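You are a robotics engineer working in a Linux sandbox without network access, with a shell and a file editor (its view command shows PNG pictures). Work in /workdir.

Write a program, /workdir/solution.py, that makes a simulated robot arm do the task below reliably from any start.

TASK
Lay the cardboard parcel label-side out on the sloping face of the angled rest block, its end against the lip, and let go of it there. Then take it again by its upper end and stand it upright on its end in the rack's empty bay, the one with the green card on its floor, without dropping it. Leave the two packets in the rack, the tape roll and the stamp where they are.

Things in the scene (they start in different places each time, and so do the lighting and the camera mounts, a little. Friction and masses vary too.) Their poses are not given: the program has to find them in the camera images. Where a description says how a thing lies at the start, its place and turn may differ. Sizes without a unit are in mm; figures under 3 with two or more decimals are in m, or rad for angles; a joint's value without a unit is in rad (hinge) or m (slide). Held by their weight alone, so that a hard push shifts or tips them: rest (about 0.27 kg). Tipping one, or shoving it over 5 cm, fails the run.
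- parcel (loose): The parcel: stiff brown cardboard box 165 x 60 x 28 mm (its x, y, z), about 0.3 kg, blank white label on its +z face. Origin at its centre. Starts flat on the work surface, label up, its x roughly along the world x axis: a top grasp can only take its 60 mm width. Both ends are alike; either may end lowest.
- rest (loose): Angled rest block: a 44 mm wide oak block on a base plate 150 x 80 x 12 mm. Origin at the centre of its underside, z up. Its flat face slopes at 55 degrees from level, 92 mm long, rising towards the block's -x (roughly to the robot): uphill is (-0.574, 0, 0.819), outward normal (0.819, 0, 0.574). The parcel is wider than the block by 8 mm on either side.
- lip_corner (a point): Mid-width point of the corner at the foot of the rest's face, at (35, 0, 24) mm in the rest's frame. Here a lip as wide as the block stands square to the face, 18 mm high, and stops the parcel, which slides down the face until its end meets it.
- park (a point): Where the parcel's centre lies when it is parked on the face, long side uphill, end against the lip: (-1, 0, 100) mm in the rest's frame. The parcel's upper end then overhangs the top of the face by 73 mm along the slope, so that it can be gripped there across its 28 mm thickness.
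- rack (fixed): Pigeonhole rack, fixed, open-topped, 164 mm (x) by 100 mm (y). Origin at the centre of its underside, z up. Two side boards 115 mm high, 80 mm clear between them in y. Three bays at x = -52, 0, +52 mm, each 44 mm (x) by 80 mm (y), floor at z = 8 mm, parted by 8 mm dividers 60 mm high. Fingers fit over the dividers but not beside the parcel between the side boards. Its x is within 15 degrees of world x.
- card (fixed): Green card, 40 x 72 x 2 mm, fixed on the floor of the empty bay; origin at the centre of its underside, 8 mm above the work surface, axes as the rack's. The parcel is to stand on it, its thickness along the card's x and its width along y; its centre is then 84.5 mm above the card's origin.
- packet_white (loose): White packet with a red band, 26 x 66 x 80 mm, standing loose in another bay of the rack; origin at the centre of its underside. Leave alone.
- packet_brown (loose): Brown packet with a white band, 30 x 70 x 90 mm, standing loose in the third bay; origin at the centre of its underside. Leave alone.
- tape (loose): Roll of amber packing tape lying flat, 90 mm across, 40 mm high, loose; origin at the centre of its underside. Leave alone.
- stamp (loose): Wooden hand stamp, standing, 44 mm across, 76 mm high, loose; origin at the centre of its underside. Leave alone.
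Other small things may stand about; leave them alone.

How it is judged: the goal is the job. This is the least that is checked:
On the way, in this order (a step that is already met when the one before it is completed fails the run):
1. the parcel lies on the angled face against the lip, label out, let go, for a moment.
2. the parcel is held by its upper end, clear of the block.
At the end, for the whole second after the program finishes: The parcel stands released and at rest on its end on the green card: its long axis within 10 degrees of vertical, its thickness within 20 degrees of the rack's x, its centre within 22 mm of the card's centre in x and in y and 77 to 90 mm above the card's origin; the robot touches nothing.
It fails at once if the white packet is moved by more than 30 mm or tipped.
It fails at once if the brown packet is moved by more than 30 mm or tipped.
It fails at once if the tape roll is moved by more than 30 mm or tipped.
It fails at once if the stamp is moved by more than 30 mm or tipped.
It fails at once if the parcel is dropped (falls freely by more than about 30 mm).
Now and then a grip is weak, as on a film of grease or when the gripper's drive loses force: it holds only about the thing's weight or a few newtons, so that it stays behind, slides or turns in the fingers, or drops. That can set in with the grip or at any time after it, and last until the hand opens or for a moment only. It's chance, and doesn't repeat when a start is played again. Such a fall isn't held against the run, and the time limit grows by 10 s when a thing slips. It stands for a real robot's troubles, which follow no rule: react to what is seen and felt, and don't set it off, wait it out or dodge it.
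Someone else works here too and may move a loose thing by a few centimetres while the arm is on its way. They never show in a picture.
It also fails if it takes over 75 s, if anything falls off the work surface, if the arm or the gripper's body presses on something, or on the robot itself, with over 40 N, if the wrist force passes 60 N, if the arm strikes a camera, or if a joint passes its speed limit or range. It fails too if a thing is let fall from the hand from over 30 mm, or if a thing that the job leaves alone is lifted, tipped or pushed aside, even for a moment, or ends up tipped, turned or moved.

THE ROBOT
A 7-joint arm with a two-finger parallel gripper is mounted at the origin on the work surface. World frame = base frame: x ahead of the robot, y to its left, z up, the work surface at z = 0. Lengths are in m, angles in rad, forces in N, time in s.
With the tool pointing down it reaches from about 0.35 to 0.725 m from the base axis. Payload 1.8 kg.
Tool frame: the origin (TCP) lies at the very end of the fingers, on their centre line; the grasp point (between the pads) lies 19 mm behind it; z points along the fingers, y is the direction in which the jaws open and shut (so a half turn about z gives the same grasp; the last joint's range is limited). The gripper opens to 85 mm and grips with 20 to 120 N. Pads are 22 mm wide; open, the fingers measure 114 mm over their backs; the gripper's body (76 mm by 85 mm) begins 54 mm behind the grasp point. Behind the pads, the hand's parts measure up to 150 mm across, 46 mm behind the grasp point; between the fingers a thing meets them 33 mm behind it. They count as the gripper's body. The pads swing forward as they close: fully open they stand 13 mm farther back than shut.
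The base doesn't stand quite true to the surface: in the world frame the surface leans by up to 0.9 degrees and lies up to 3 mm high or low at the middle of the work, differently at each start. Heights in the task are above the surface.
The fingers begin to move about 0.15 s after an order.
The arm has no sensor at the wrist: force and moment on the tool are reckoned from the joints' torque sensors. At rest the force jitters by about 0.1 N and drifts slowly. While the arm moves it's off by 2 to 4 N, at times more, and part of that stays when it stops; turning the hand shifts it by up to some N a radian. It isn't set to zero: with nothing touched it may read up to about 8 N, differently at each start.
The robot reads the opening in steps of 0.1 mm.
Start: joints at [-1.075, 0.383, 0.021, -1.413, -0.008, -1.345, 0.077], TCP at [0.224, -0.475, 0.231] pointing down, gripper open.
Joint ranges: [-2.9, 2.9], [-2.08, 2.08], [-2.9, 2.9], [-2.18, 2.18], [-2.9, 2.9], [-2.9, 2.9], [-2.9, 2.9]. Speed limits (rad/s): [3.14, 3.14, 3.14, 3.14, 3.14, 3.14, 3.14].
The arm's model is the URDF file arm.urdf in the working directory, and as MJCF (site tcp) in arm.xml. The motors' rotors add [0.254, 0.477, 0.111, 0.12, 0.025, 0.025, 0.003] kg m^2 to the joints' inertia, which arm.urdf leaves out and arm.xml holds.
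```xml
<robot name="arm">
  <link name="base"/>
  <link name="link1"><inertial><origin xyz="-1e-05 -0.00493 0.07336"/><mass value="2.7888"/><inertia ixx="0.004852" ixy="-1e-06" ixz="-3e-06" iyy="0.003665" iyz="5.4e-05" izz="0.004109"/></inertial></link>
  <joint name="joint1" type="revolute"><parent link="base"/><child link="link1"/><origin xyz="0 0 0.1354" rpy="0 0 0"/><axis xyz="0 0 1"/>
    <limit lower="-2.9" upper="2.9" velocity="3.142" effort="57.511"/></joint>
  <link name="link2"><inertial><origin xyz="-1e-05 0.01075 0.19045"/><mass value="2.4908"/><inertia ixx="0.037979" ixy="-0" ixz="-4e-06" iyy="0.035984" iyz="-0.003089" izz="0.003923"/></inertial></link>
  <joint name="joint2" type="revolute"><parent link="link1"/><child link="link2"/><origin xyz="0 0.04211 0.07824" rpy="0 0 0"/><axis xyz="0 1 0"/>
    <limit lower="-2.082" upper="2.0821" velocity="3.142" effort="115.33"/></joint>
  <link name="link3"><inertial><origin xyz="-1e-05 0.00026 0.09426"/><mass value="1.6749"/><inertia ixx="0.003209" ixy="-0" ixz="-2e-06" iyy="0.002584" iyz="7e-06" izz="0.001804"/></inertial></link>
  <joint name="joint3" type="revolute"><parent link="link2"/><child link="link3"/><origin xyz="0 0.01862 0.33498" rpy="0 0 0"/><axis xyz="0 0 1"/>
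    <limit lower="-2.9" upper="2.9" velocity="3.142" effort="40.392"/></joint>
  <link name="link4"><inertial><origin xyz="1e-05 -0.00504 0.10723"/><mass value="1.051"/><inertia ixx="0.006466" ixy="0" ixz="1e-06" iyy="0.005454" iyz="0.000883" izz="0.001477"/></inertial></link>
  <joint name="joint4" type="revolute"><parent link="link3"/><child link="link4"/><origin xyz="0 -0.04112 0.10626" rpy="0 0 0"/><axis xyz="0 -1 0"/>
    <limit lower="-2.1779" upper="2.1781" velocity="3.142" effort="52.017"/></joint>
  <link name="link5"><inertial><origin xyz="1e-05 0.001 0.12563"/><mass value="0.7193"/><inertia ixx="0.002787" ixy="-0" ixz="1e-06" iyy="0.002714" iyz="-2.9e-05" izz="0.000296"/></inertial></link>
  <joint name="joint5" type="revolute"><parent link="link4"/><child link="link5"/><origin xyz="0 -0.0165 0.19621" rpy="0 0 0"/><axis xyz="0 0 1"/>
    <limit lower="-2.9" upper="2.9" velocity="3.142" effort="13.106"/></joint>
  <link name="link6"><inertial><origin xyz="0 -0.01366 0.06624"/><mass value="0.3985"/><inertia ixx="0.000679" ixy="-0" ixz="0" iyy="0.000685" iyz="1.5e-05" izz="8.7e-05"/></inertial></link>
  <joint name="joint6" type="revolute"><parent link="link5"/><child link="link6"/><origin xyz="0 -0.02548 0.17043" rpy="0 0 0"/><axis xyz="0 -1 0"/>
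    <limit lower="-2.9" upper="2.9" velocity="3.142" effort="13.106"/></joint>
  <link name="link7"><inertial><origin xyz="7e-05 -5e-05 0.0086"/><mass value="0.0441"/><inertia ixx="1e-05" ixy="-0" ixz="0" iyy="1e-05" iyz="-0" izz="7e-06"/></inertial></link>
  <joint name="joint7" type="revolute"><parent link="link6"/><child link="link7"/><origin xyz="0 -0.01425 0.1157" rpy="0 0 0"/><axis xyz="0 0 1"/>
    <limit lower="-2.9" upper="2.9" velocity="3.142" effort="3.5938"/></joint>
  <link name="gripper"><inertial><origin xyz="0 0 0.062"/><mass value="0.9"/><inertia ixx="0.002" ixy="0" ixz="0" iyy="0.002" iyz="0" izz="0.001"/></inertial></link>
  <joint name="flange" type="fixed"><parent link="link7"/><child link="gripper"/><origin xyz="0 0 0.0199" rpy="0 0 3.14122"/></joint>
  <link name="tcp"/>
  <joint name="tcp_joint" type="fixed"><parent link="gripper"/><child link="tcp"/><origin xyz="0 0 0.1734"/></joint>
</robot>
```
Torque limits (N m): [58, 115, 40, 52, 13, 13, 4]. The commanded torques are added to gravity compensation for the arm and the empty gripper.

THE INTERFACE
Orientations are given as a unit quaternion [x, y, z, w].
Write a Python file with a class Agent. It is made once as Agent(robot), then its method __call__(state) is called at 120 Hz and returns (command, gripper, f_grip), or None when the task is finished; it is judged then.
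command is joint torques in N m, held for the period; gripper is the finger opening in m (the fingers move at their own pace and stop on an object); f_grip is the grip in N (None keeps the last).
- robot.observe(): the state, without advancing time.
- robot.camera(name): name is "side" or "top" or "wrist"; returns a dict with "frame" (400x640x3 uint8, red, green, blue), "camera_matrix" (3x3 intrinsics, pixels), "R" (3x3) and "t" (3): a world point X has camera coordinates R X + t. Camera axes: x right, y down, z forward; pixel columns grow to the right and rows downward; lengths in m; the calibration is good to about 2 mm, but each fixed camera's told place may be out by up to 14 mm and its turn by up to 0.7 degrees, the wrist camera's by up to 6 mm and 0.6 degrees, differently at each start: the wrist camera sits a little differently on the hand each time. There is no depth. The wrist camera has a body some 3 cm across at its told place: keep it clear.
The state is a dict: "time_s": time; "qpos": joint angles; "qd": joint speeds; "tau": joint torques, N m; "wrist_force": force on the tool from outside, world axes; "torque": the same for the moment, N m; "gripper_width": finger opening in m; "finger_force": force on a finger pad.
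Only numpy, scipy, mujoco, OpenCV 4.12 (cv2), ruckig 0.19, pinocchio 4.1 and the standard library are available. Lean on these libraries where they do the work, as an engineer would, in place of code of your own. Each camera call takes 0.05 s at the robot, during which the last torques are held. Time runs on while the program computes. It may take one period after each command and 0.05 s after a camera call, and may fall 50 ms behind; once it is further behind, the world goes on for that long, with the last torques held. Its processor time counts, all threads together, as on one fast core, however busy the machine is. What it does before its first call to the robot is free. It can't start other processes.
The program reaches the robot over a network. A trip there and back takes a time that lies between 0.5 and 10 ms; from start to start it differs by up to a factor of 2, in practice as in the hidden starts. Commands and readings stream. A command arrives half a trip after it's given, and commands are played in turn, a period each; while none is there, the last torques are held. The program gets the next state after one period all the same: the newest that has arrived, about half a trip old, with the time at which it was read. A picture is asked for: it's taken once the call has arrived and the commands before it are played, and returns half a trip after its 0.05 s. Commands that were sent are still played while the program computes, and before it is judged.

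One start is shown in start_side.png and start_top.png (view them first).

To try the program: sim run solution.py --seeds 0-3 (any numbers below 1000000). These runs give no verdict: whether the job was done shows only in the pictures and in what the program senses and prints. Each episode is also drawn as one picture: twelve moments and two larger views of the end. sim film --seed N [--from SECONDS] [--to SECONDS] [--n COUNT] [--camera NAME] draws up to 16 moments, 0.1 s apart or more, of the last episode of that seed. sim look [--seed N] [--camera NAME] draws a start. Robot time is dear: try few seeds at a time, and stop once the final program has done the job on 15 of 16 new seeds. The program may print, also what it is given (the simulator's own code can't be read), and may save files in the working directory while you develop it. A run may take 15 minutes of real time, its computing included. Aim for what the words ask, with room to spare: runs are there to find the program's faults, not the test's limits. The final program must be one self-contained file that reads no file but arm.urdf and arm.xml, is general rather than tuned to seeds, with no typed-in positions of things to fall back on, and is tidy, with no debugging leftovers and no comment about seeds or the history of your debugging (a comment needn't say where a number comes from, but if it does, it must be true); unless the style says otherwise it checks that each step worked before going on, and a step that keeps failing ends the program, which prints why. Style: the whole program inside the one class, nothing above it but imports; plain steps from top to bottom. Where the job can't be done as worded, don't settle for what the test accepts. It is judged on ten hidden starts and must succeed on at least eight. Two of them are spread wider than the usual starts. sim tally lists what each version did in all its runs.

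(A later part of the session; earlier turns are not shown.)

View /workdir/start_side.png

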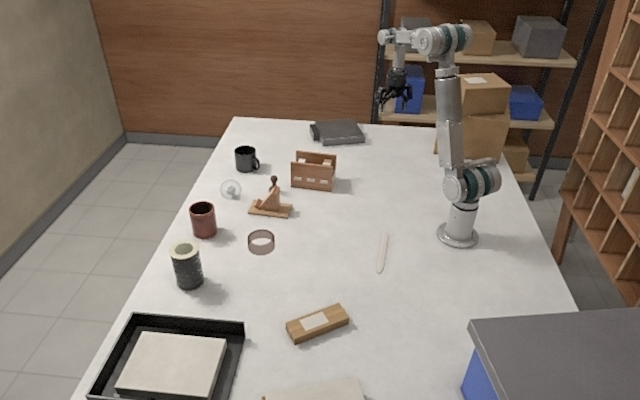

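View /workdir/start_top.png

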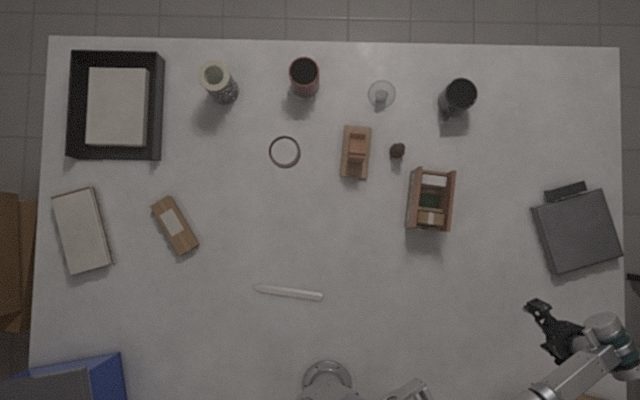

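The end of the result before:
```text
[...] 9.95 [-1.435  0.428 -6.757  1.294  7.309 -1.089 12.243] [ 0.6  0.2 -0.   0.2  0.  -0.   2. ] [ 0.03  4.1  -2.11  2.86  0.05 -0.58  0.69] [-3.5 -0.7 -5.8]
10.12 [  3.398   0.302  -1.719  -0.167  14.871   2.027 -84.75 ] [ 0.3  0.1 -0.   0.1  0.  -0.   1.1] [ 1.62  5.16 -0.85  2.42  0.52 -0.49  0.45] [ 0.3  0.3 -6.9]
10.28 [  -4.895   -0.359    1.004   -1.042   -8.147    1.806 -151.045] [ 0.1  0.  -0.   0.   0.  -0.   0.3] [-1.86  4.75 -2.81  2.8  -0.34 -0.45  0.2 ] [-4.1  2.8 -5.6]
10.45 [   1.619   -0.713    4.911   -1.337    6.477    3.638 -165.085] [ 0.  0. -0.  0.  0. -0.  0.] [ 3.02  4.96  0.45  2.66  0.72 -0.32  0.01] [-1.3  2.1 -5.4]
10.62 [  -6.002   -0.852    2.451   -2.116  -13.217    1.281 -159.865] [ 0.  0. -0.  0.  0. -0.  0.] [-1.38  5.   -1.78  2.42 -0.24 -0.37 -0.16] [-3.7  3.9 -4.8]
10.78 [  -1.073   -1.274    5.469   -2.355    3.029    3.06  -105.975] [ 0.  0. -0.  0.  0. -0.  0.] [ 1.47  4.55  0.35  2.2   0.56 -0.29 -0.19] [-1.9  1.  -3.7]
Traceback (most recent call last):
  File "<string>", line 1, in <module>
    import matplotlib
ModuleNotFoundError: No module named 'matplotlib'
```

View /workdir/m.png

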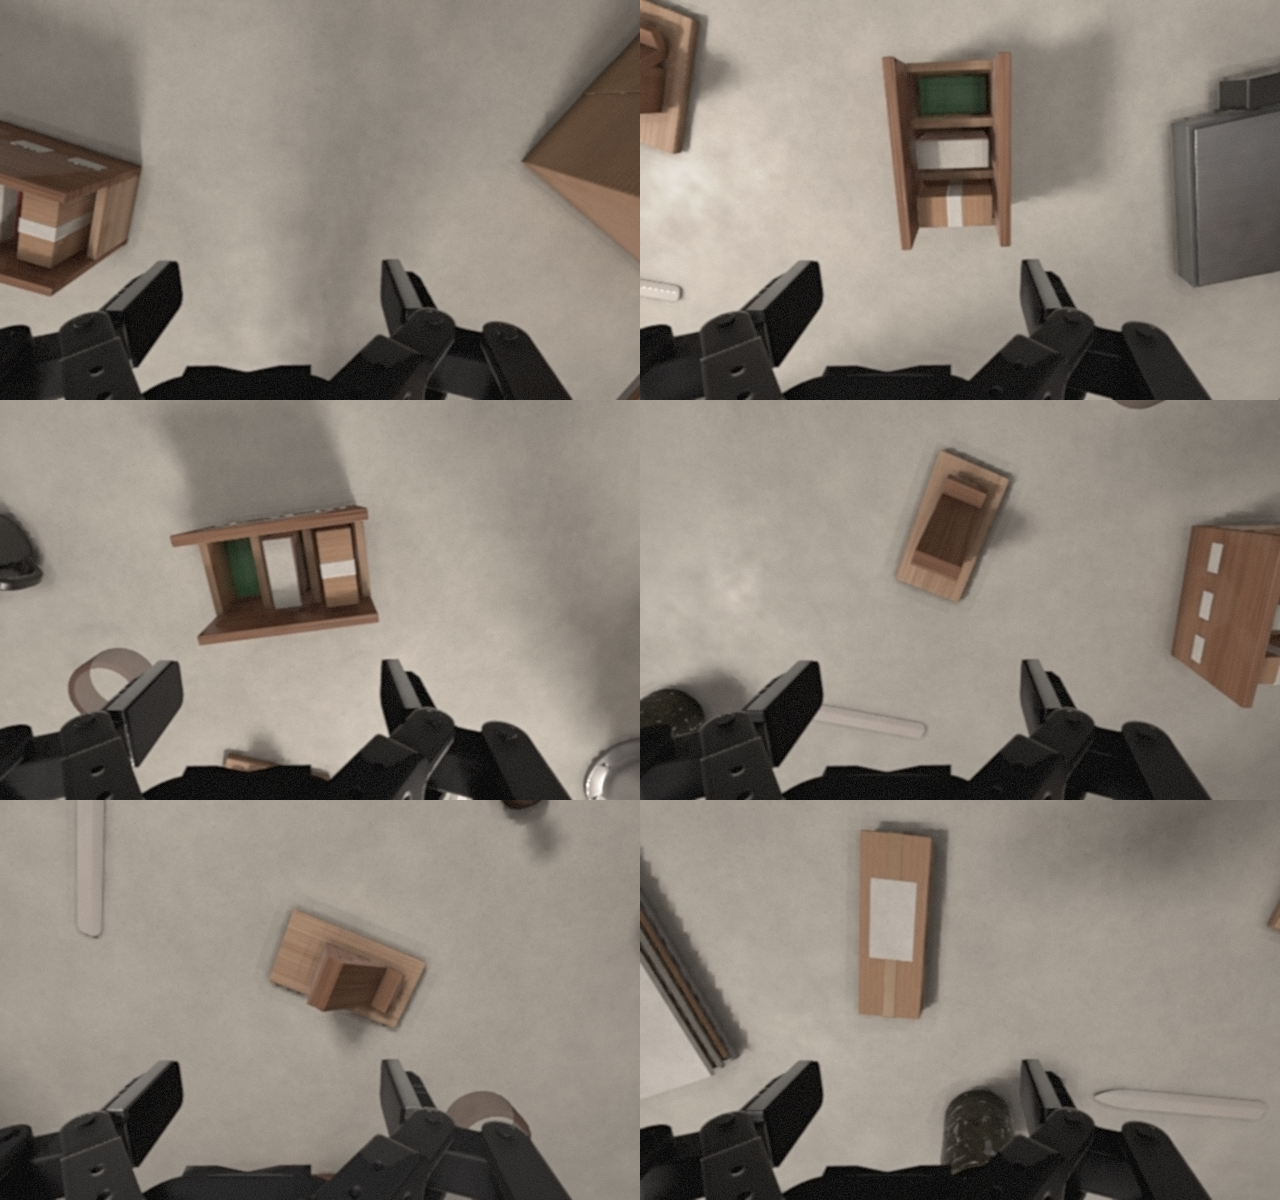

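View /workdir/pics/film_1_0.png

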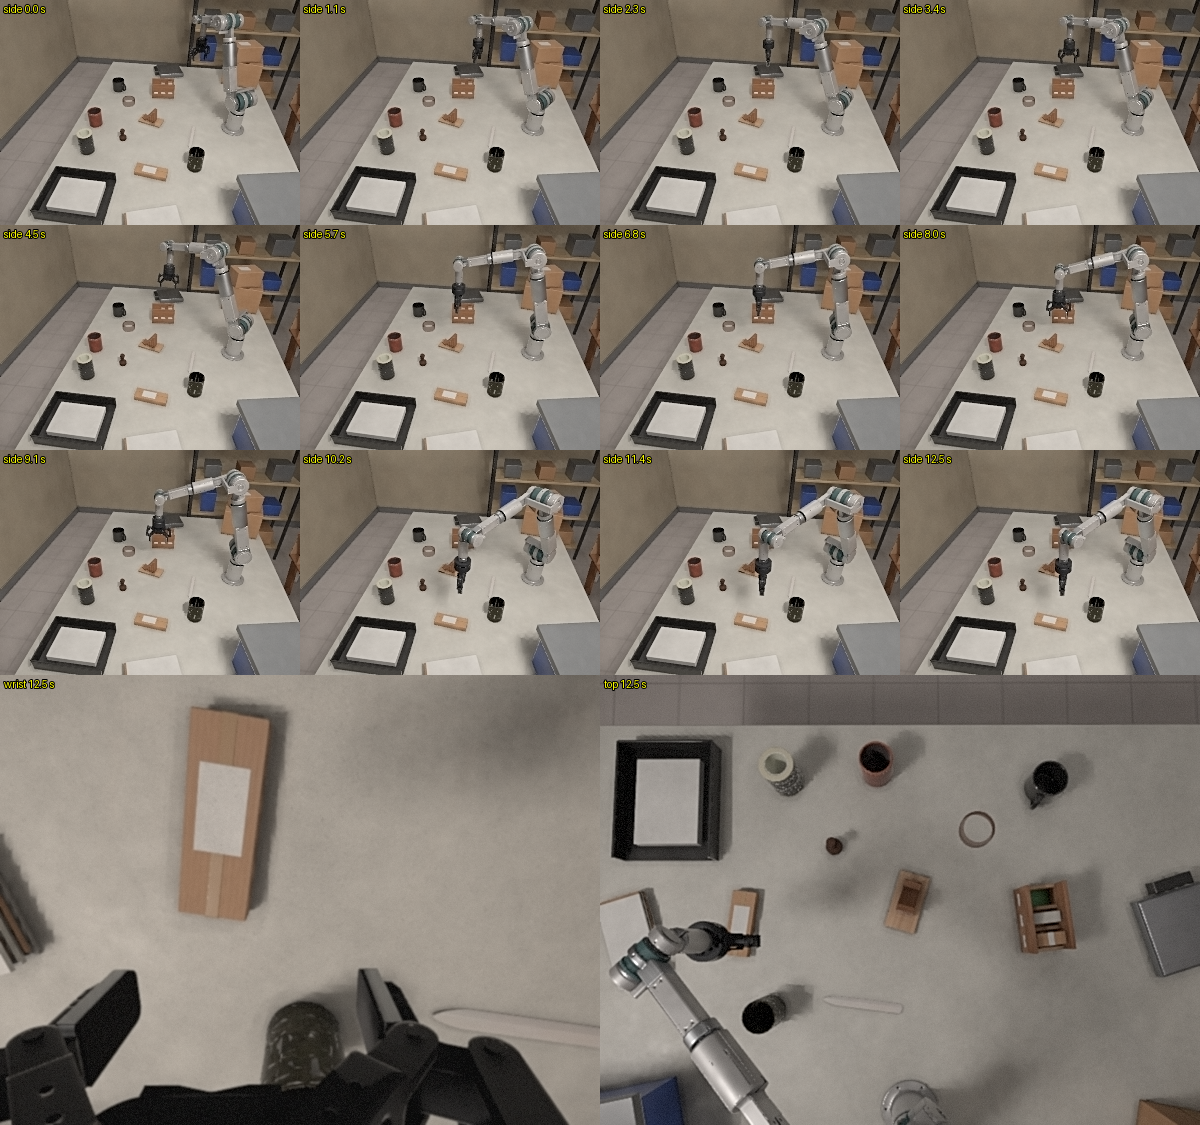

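```bash
cd /workdir; cat > plot.py <<'E'
import cv2,numpy as np
def plot(t,rows,fn='m.png',w=1400,h=130):
    out=[]
    for name,Y in rows:
        Y=np.array(Y).reshape(len(t),-1); im=np.full((h,w,3),255,np.uint8); lo,hi=Y.min(),Y.max()+1e-9
        X=((t-t[0])/(t[-1]-t[0])*(w-1))
        for k in np.arange(np.ceil(t[0]),t[-1]):
            x=int((k-t[0])/(t[-1]-t[0])*(w-1)); cv2.line(im,(x,0),(x,h),(225,225,225)); cv2.putText(im,str(int(k)),(x,h-3),0,.3,(0,0,0))
        y0=int(h-5-(0-lo)/(hi-lo)*(h-10)); cv2.line(im,(0,y0),(w,y0),(200,200,200))
        for j in range(Y.shape[1]):
            cv2.polylines(im,[np.c_[X,h-5-(Y[:,j]-lo)/(hi-lo)*(h-10)].astype(np.int32)],False,[(0,0,220),(0,160,0),(220,0,0),(0,160,200),(200,0,200),(200,200,0),(0,0,0)][j%7])
        cv2.putText(im,f'{name} [{lo:.3g},{hi:.3g}]',(5,12),0,.45,(0,0,0)); im[-1]=0; out.append(im)
    cv2.imwrite(fn,np.vstack(out))
E
python3 -c "
import cv2,numpy as np,pickle,mujoco
from plot import plot
from scipy.signal import savgol_filter as sg
log,pics=pickle.load(open('data/probe0.pk','rb'))
L=np.array(log);t=L[:,0]
plot(t,[(f'v{j+1}',np.c_[L[:,8+j],L[:,22+j]]) for j in range(7)]+[('F',L[:,43:46])])
print(np.unique(np.diff(t).round(4),return_counts=True))
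m=mujoco.MjModel.from_xml_path('arm.xml');d=mujoco.MjData(m)
V=L[:,8:15];A=sg(V,9,2,deriv=1,delta=1/120,axis=0);T=[];G=[]
for r,a in zip(L,A):
    d.qpos[:]=r[1:8];d.qvel[:]=0;d.qacc[:]=0;mujoco.mj_inverse(m,d);g=d.qfrc_inverse.copy()
    d.qvel[:]=r[8:15];d.qacc[:]=a;mujoco.mj_inverse(m,d);T.append(d.qfrc_inverse-g);G.append(g)
T=np.array(T);G=np.array(G);F=np.roll(L[:,29:36],2,0)-T
for j in range(7):
    k=abs(V[:,j])>.03;v=V[k,j]
    X=np.c_[np.sign(v),v,np.ones(k.sum())];c=np.linalg.lstsq(X,F[k,j],rcond=None)[0];print(j,c.round(3),(F[k,j]-X@c).std(),abs(G[:,j]).mean(), L[-30:,1+j].std(),L[-30:,8+j].std())
plot(t,[(f'f{j+1}',np.c_[F[:,j],L[:,36+j]-G[:,j]-T[:,j]]) for j in range(7)],'m2.png')
"
```

View /workdir/m.png

View /workdir/m2.png

```text
(array([0.0083, 0.0084, 0.0583, 0.0584, 0.0666, 0.0667]), array([801, 400,   9,   4,   1,   3]))
0 [ 1.643  1.858 -0.278] 1.41598968622892 0.0 0.0019037313096822255 0.003407933547223342
1 [4.811 2.357 0.029] 0.34246458492220627 17.604097315031115 0.00029467500593589527 0.0030128180170653413
2 [ 0.591 13.666  0.371] 0.8653911457794584 0.8086773096212356 0.00017920083050565128 0.0022505938634149944
3 [ 2.71   1.155 -0.006] 0.14734728423597906 8.002471065659924 0.0001569909533064698 0.004035929436027682
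4 [0.442 0.857 0.051] 0.15531704221339424 0.49342032402536945 0.003131341389312753 0.006265375466983342
5 [ 0.42   0.845 -0.003] 0.05714229020007809 0.017205997054956512 0.0005562670640979858 0.0005572074713290793
6 [0.101 0.297 0.   ] 0.0071944766595922645 4.4250180341904396e-07 0.032151785923117376 0.023667513648095998
```

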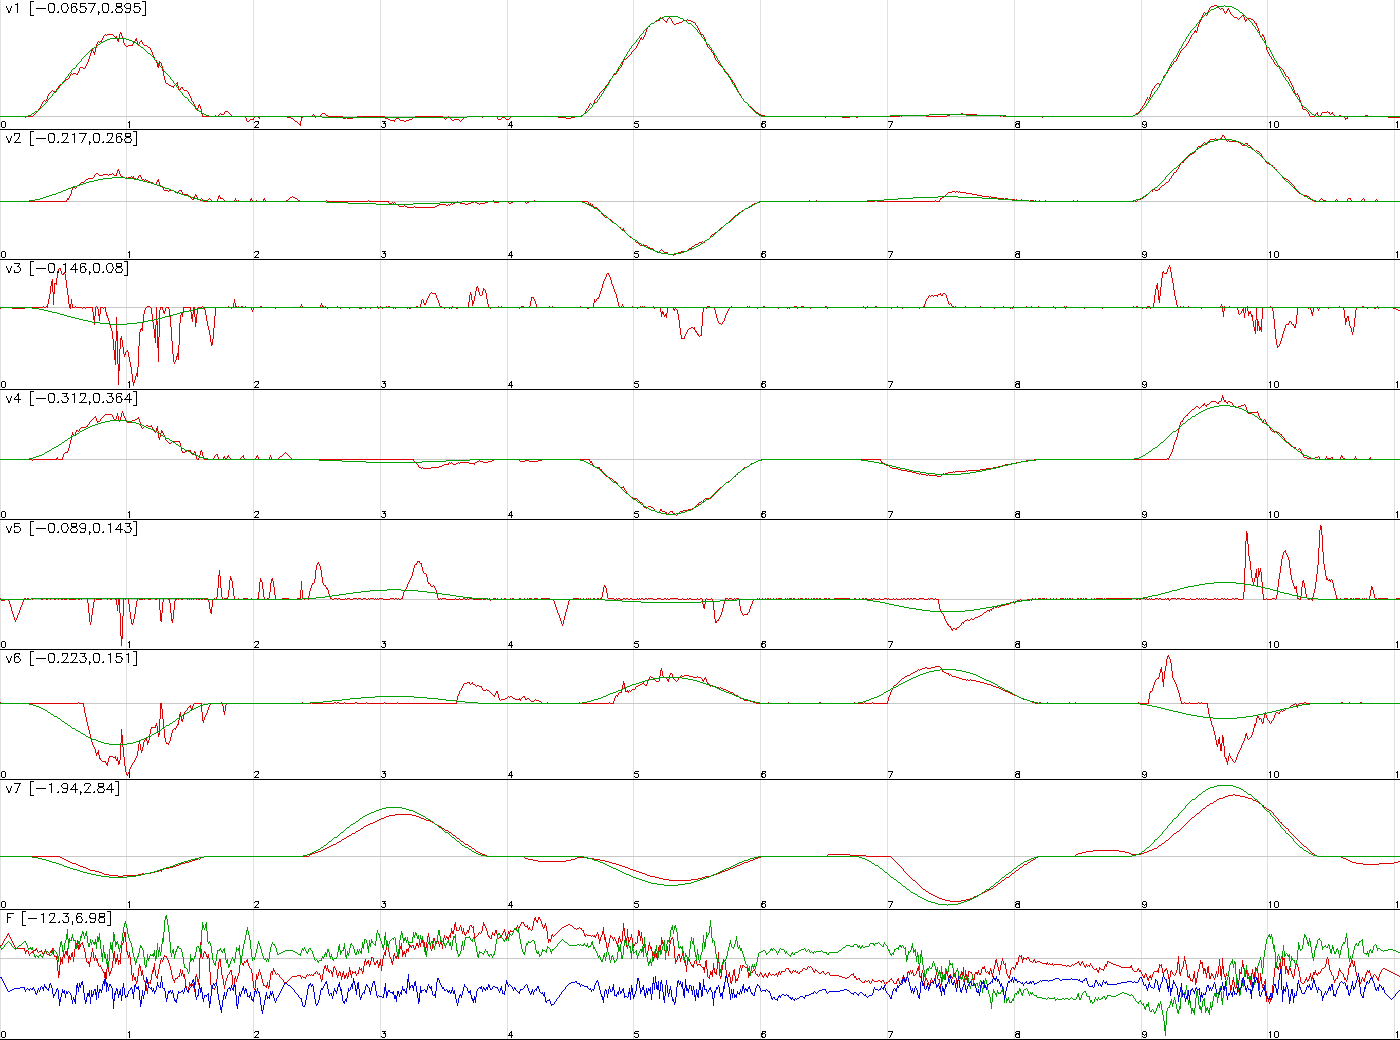

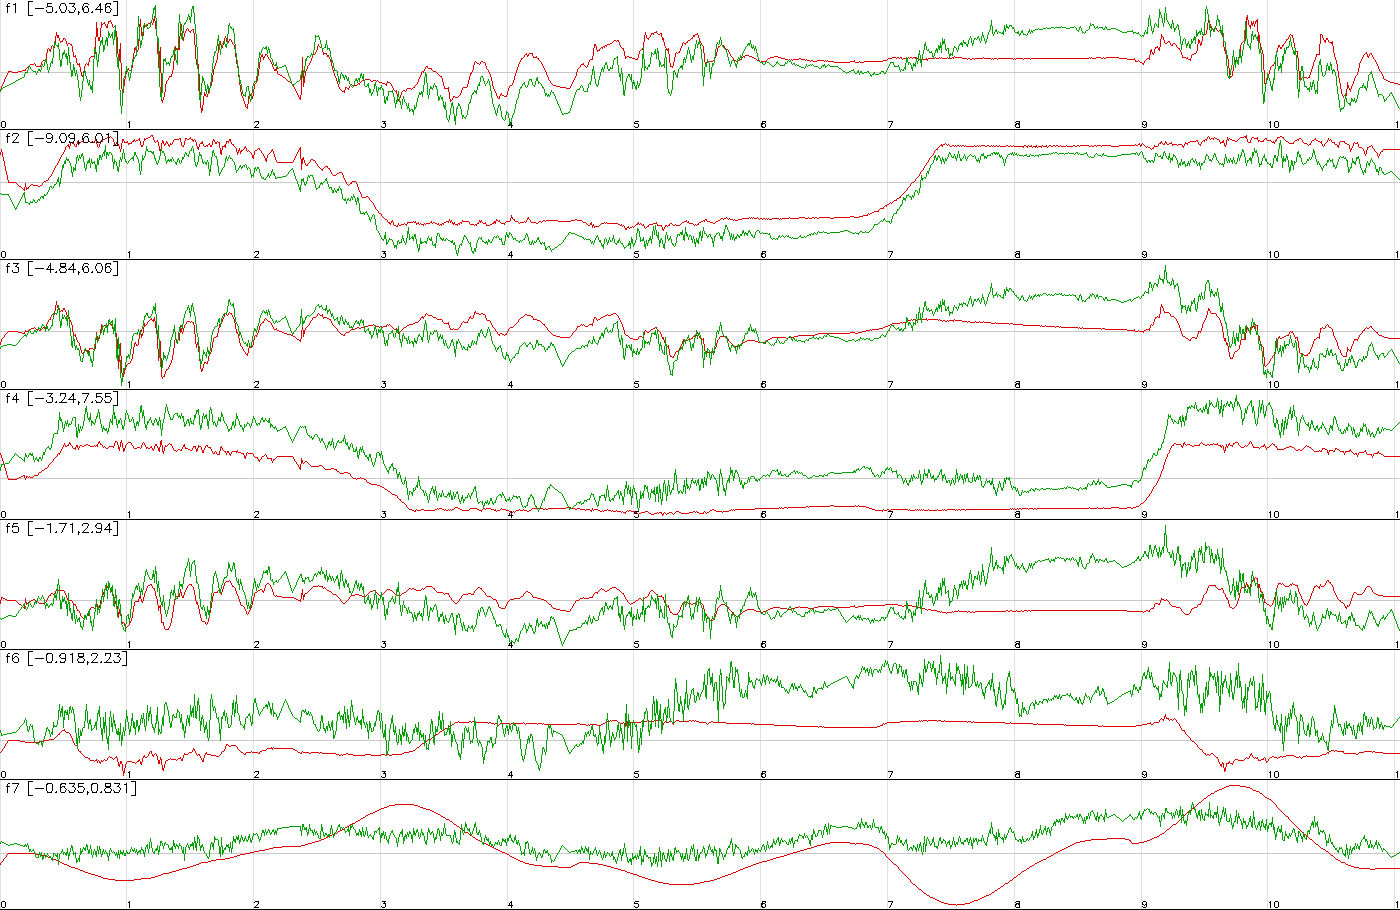

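```bash
cd /workdir; python3 -c "
import cv2,numpy as np,pickle,mujoco
from plot import plot
from scipy.integrate import cumulative_trapezoid as ct
log,pics=pickle.load(open('data/probe0.pk','rb'))
L=np.array(log);t=L[:,0]
Q=ct(L[:,8:15],t,axis=0,initial=0)+L[0,1:8]
plot(t,[(f'q-int v, e {j+1}',np.c_[L[:,1+j]-Q[:,j],L[:,1+j]-L[:,15+j]]*1000) for j in range(7)])
np.set_printoptions(precision=4,suppress=True,linewidth=200)
print(L[400:440][:,[0,1,8,29,5,12]])
"
```

View /workdir/m.png

```text
[[ 3.6417 -0.5727 -0.0298 -0.8346  0.0145 -0.0012]
 [ 3.65   -0.5733 -0.0232 -0.7909  0.0139 -0.001 ]
 [ 3.6583 -0.5738 -0.0156 -0.7785  0.0138  0.0003]
 [ 3.6667 -0.5745 -0.0079 -0.7466  0.0143  0.0003]
 [ 3.675  -0.5752 -0.002  -0.6414  0.0151 -0.0008]
 [ 3.6833 -0.5759  0.0005 -0.3949  0.0162  0.0005]
 [ 3.6917 -0.5766 -0.0007  0.0027  0.0173 -0.0001]
 [ 3.7    -0.5773 -0.0002 -0.0115  0.0182  0.0009]
 [ 3.7083 -0.5779 -0.0002  0.202   0.0186  0.0003]
 [ 3.7167 -0.5784  0.0005  0.5177  0.0186  0.0008]
 [ 3.725  -0.5785  0.0005  1.108   0.0179  0.0009]
 [ 3.7333 -0.5785 -0.0001  1.2162  0.0161 -0.0006]
 [ 3.7417 -0.5782  0.0003  1.0861  0.0138 -0.0005]
 [ 3.75   -0.578   0.0009  0.924   0.0117 -0.    ]
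 [ 3.7583 -0.5779  0.      0.8173  0.0103  0.    ]
 [ 3.7667 -0.5779  0.0009  0.7274  0.0102 -0.0002]
 [ 3.775  -0.5781  0.0007  0.8044  0.0113 -0.0009]
 [ 3.7833 -0.5782  0.0006  0.9548  0.0132 -0.    ]
 [ 3.7917 -0.5783 -0.0002  0.9562  0.0153  0.    ]
 [ 3.8    -0.5782  0.0008  0.8031  0.0171 -0.0003]
 [ 3.8083 -0.5781 -0.002   0.6658  0.0183  0.0001]
 [ 3.8167 -0.5779  0.0019  0.138   0.0189 -0.0006]
 [ 3.825  -0.5775 -0.0006  0.0317  0.0192 -0.0013]
 [ 3.8333 -0.577   0.0002 -0.1162  0.0192  0.0004]
 [ 3.8417 -0.5765  0.0001 -0.2171  0.0188  0.0016]
 [ 3.85   -0.5758  0.0013 -0.4022  0.0182 -0.0005]
 [ 3.8583 -0.5751 -0.001  -0.6397  0.0176  0.0009]
 [ 3.8667 -0.5744  0.0003 -1.0273  0.0168 -0.002 ]
 [ 3.875  -0.5737  0.0005 -1.439   0.0161 -0.0002]
 [ 3.8833 -0.573  -0.0004 -1.7992  0.0156 -0.    ]
 [ 3.8917 -0.5725 -0.0001 -2.1557  0.0153  0.0003]
 [ 3.9    -0.5723  0.0004 -2.4763  0.0158  0.0008]
 [ 3.9083 -0.5722  0.     -2.6689  0.0176  0.0005]
 [ 3.9167 -0.5724  0.0001 -2.8015  0.0201 -0.0013]
 [ 3.925  -0.5726 -0.0051 -2.66    0.0226  0.0008]
 [ 3.9333 -0.5728 -0.0203 -2.1114  0.0244 -0.0004]
 [ 3.9417 -0.573  -0.0235 -1.9711  0.0249 -0.0011]
 [ 3.95   -0.5731 -0.0183 -2.1561  0.0243 -0.0005]
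 [ 3.9583 -0.5732 -0.0116 -2.3897  0.0228  0.0002]
 [ 3.9667 -0.5732 -0.0081 -2.4292  0.0208 -0.0003]]
```

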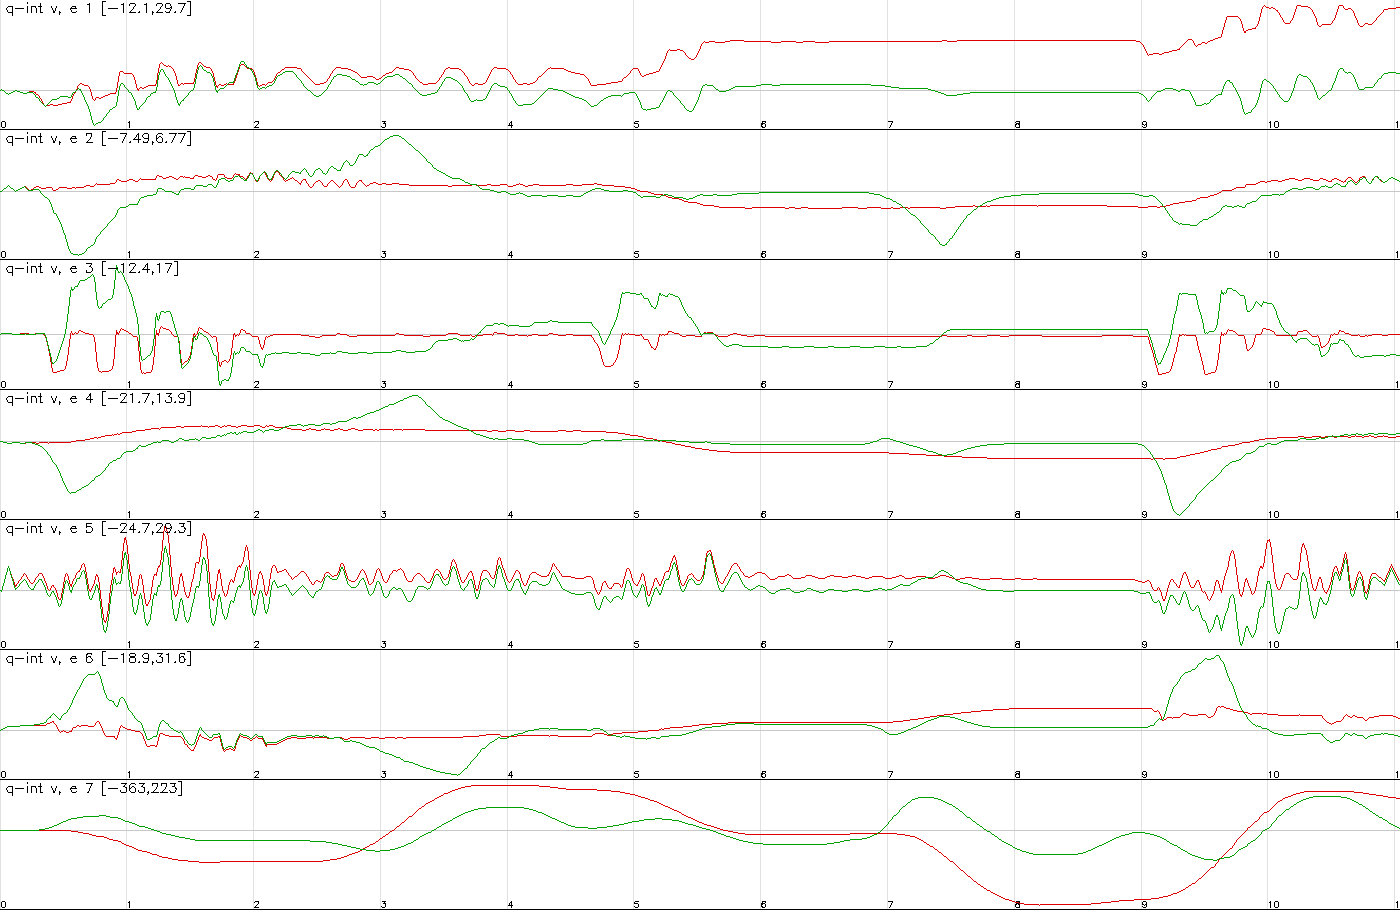

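```bash
cd /workdir; mkdir -p tops; for s in $(seq 0 39); do f=$(sim look --seed $s --camera top | awk '{print $2}'); mv $f tops/t$s.png; done; for s in 1 2 3 5; do f=$(sim look --seed $s --camera side | awk '{print $2}'); mv $f tops/s$s.png; done
python3 -c "
import cv2,numpy as np,pickle
I=[cv2.imread(f'tops/t{i}.png')[60:330,110:530] for i in range(6,26)]
cv2.imwrite('m.png',np.vstack([np.hstack(I[i:i+4]) for i in range(0,20,4)]))
I=[cv2.imread(f'tops/s{i}.png') for i in (1,2,3,5)]
log,pics=pickle.load(open('data/probe0.pk','rb'))
W=[p['frame'][...,::-1] for p in pics if p['name']=='wrist']
a=cv2.resize(W[4][90:250,240:453],(640,480),interpolation=cv2.INTER_CUBIC);b=cv2.resize(W[2][95:255,165:378],(640,480),interpolation=cv2.INTER_CUBIC)
cv2.imwrite('m2.png',np.vstack([np.hstack(I[:2]),np.hstack(I[2:]),np.hstack([a,b])]))
"; sim tally
```

View /workdir/m.png

View /workdir/m2.png

```text
version 1, probe.py: 1 runs, on seeds 0; peak wrist force 6 N, highest fall 0 mm, largest shift of a thing to be left alone 0 mm
The program as it stands hasn't run.
```

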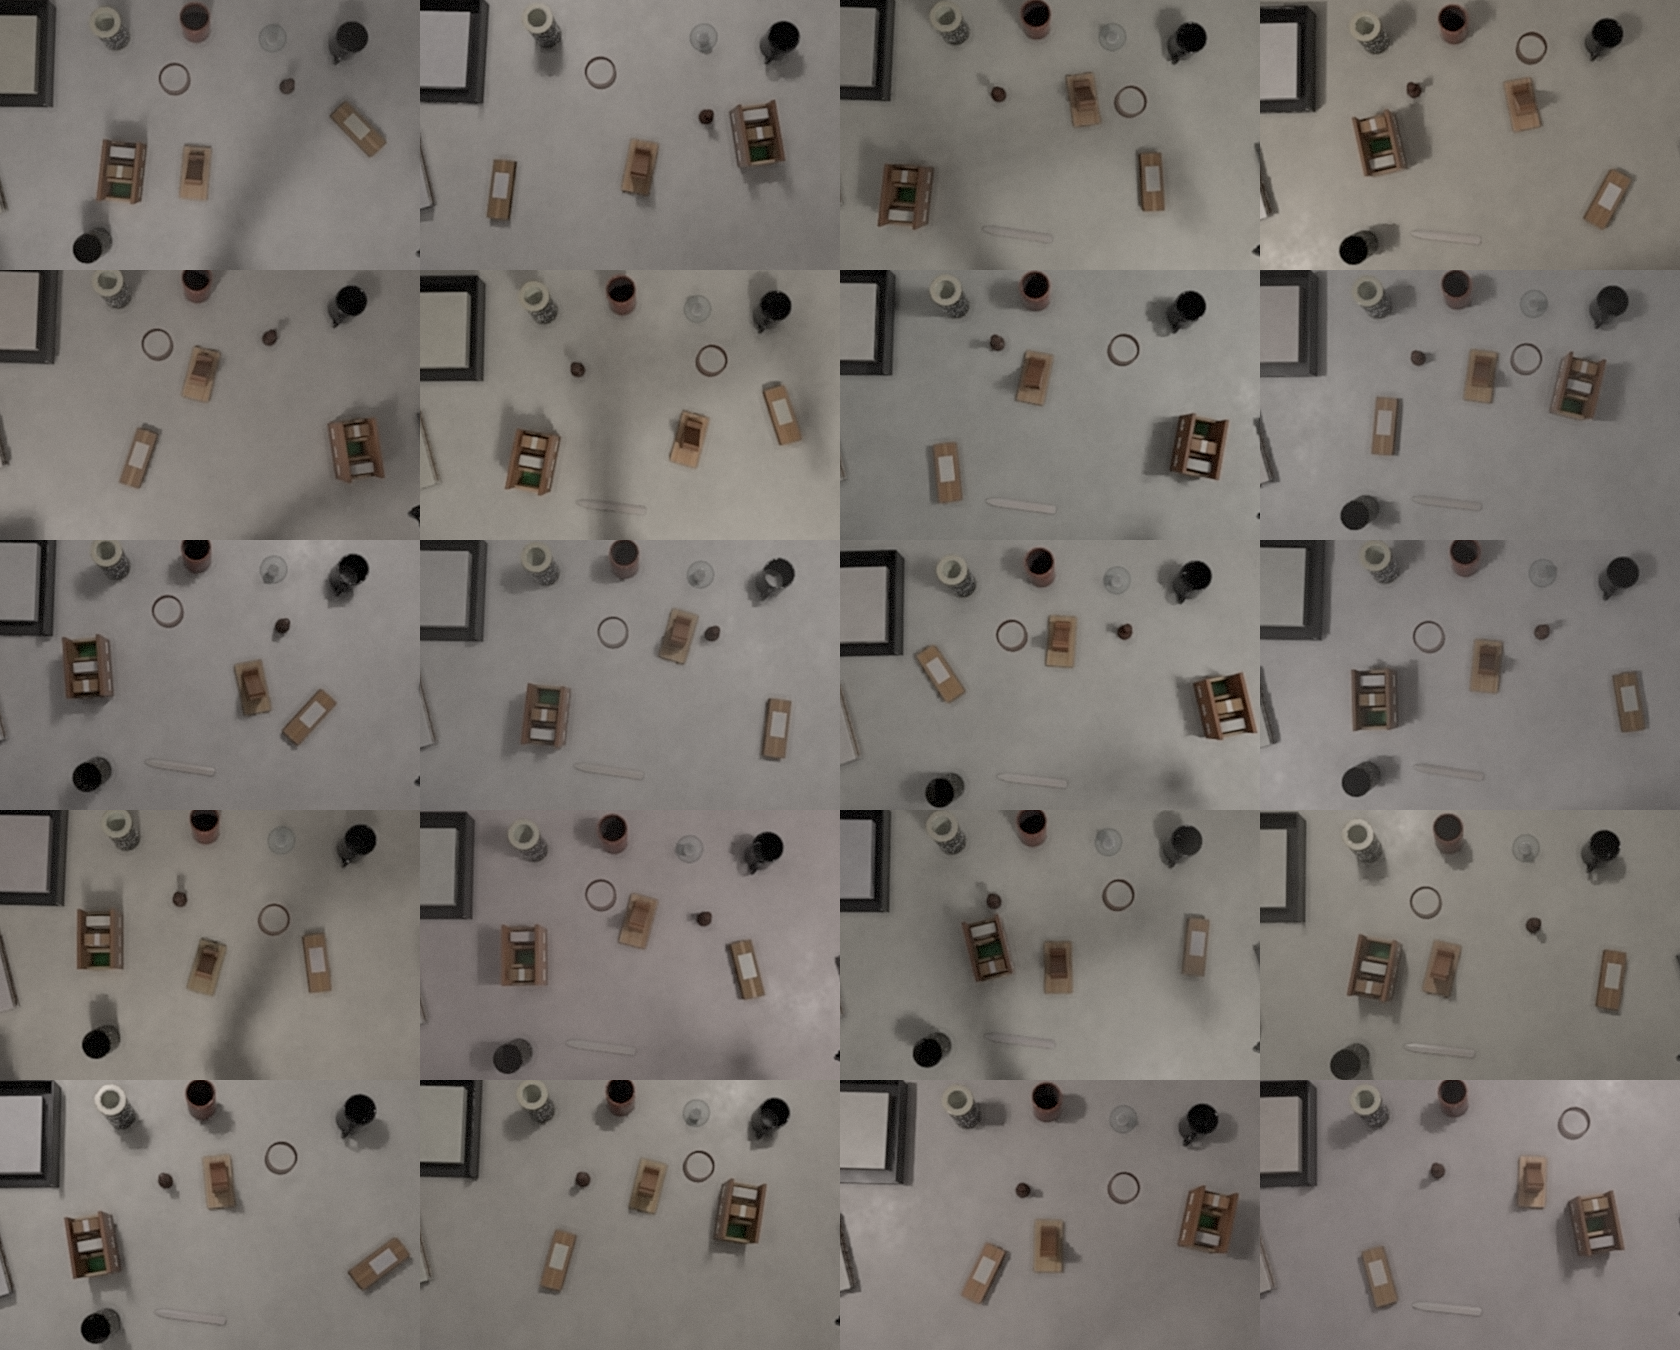

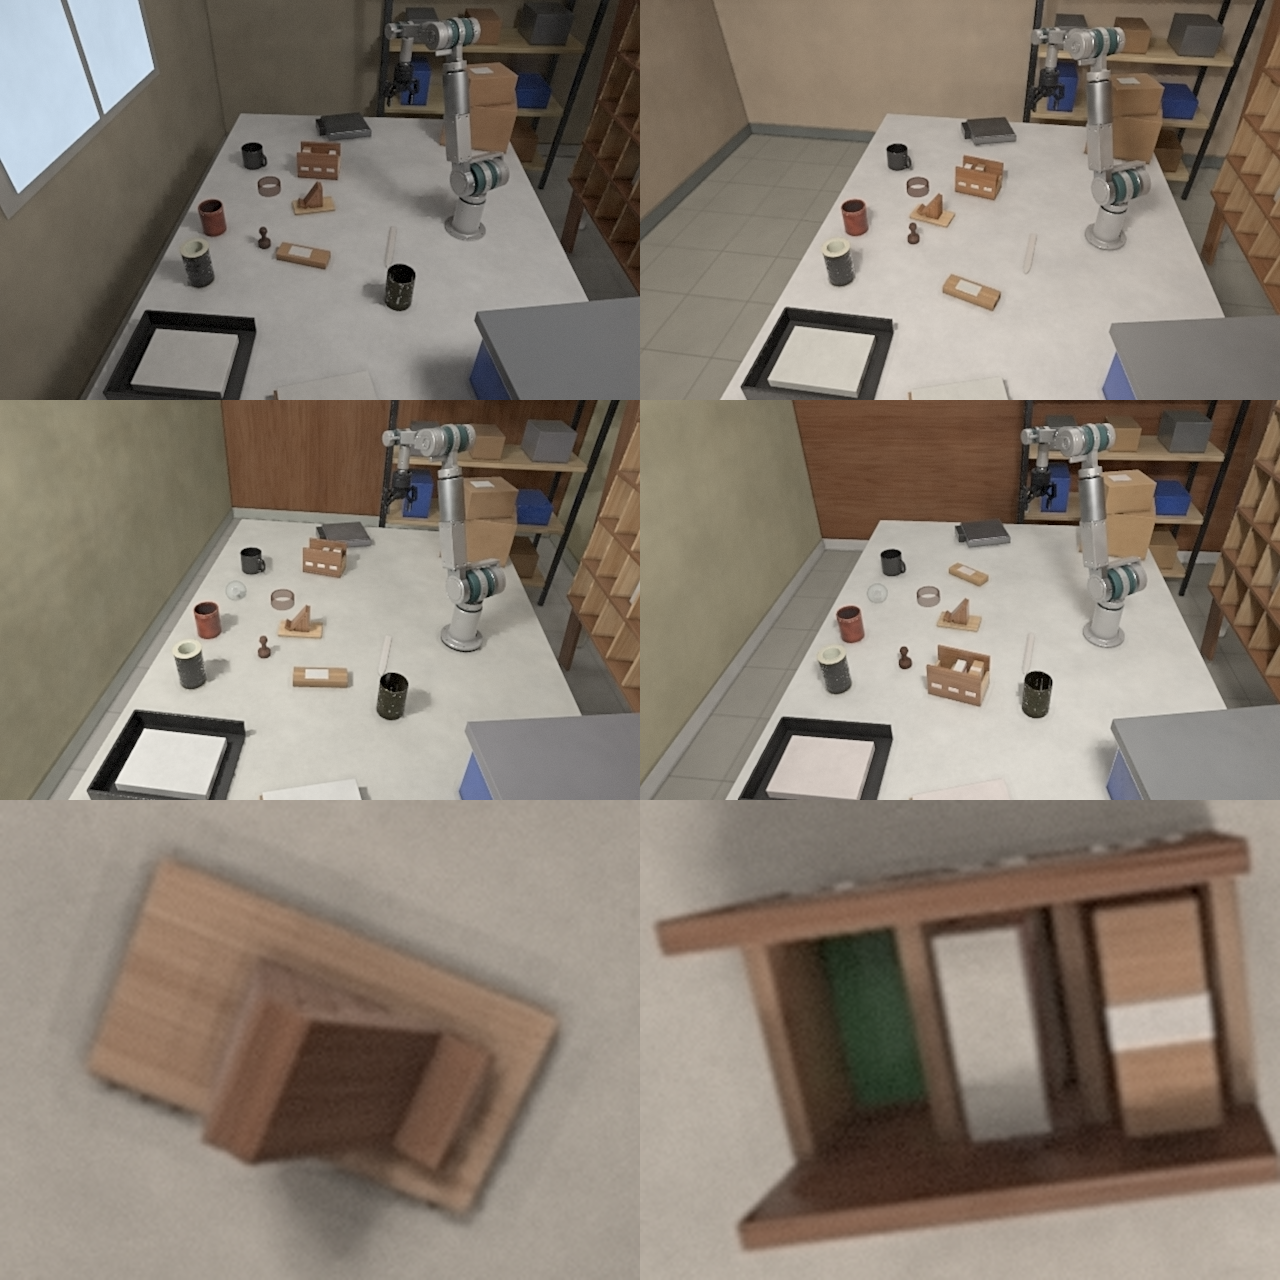

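```bash
cd /workdir; cat > t1.py <<'E'
import cv2,numpy as np,pickle
log,pics=pickle.load(open('data/probe0.pk','rb'))
def brown(f):
    f=f.astype(np.float32); w=np.median(f[100:300:4,160:480:4].reshape(-1,3),0); f=f/w
    return f[...,0]-f[...,2], f.mean(2)
out=[]
for f in [pics[3]['frame'],pics[12]['frame'],pics[15]['frame'],pics[1]['frame'],cv2.imread('tops/t20.png')[...,::-1],cv2.imread('tops/t15.png')[...,::-1]]:
    b,g=brown(f); out.append(np.hstack([np.clip(b*400+40,0,255),np.clip(b/(g+.1)*300+40,0,255)]))
cv2.imwrite('m.png',np.vstack(out[:3]));cv2.imwrite('m2.png',np.vstack(out[3:]))
f=pics[15]['frame'];b,g=brown(f);np.set_printoptions(precision=2,suppress=True,linewidth=200)
print(b[170:176,213:228].mean(0),g[170:176,213:228].mean(0),b[120:123,222:238].mean(0),g[120:123,222:238].mean(0),sep='\n')
E
python3 t1.py
```

View /workdir/m.png

View /workdir/m2.png

```text
[0.01 0.01 0.02 0.04 0.07 0.12 0.17 0.22 0.25 0.27 0.27 0.28 0.28 0.28 0.28]
[0.94 0.93 0.93 0.92 0.92 0.88 0.82 0.79 0.78 0.78 0.78 0.76 0.76 0.76 0.77]
[ 0.26  0.26  0.27  0.27  0.26  0.24  0.2   0.14  0.08  0.03 -0.   -0.01 -0.02 -0.03 -0.02 -0.03]
[0.76 0.77 0.76 0.76 0.75 0.75 0.78 0.87 1.01 1.09 1.11 1.1  1.1  1.11 1.11 1.13]
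[ WARN:0@0.200] global loadsave.cpp:1063 imwrite_ Unsupported depth image for selected encoder is fallbacked to CV_8U.
```

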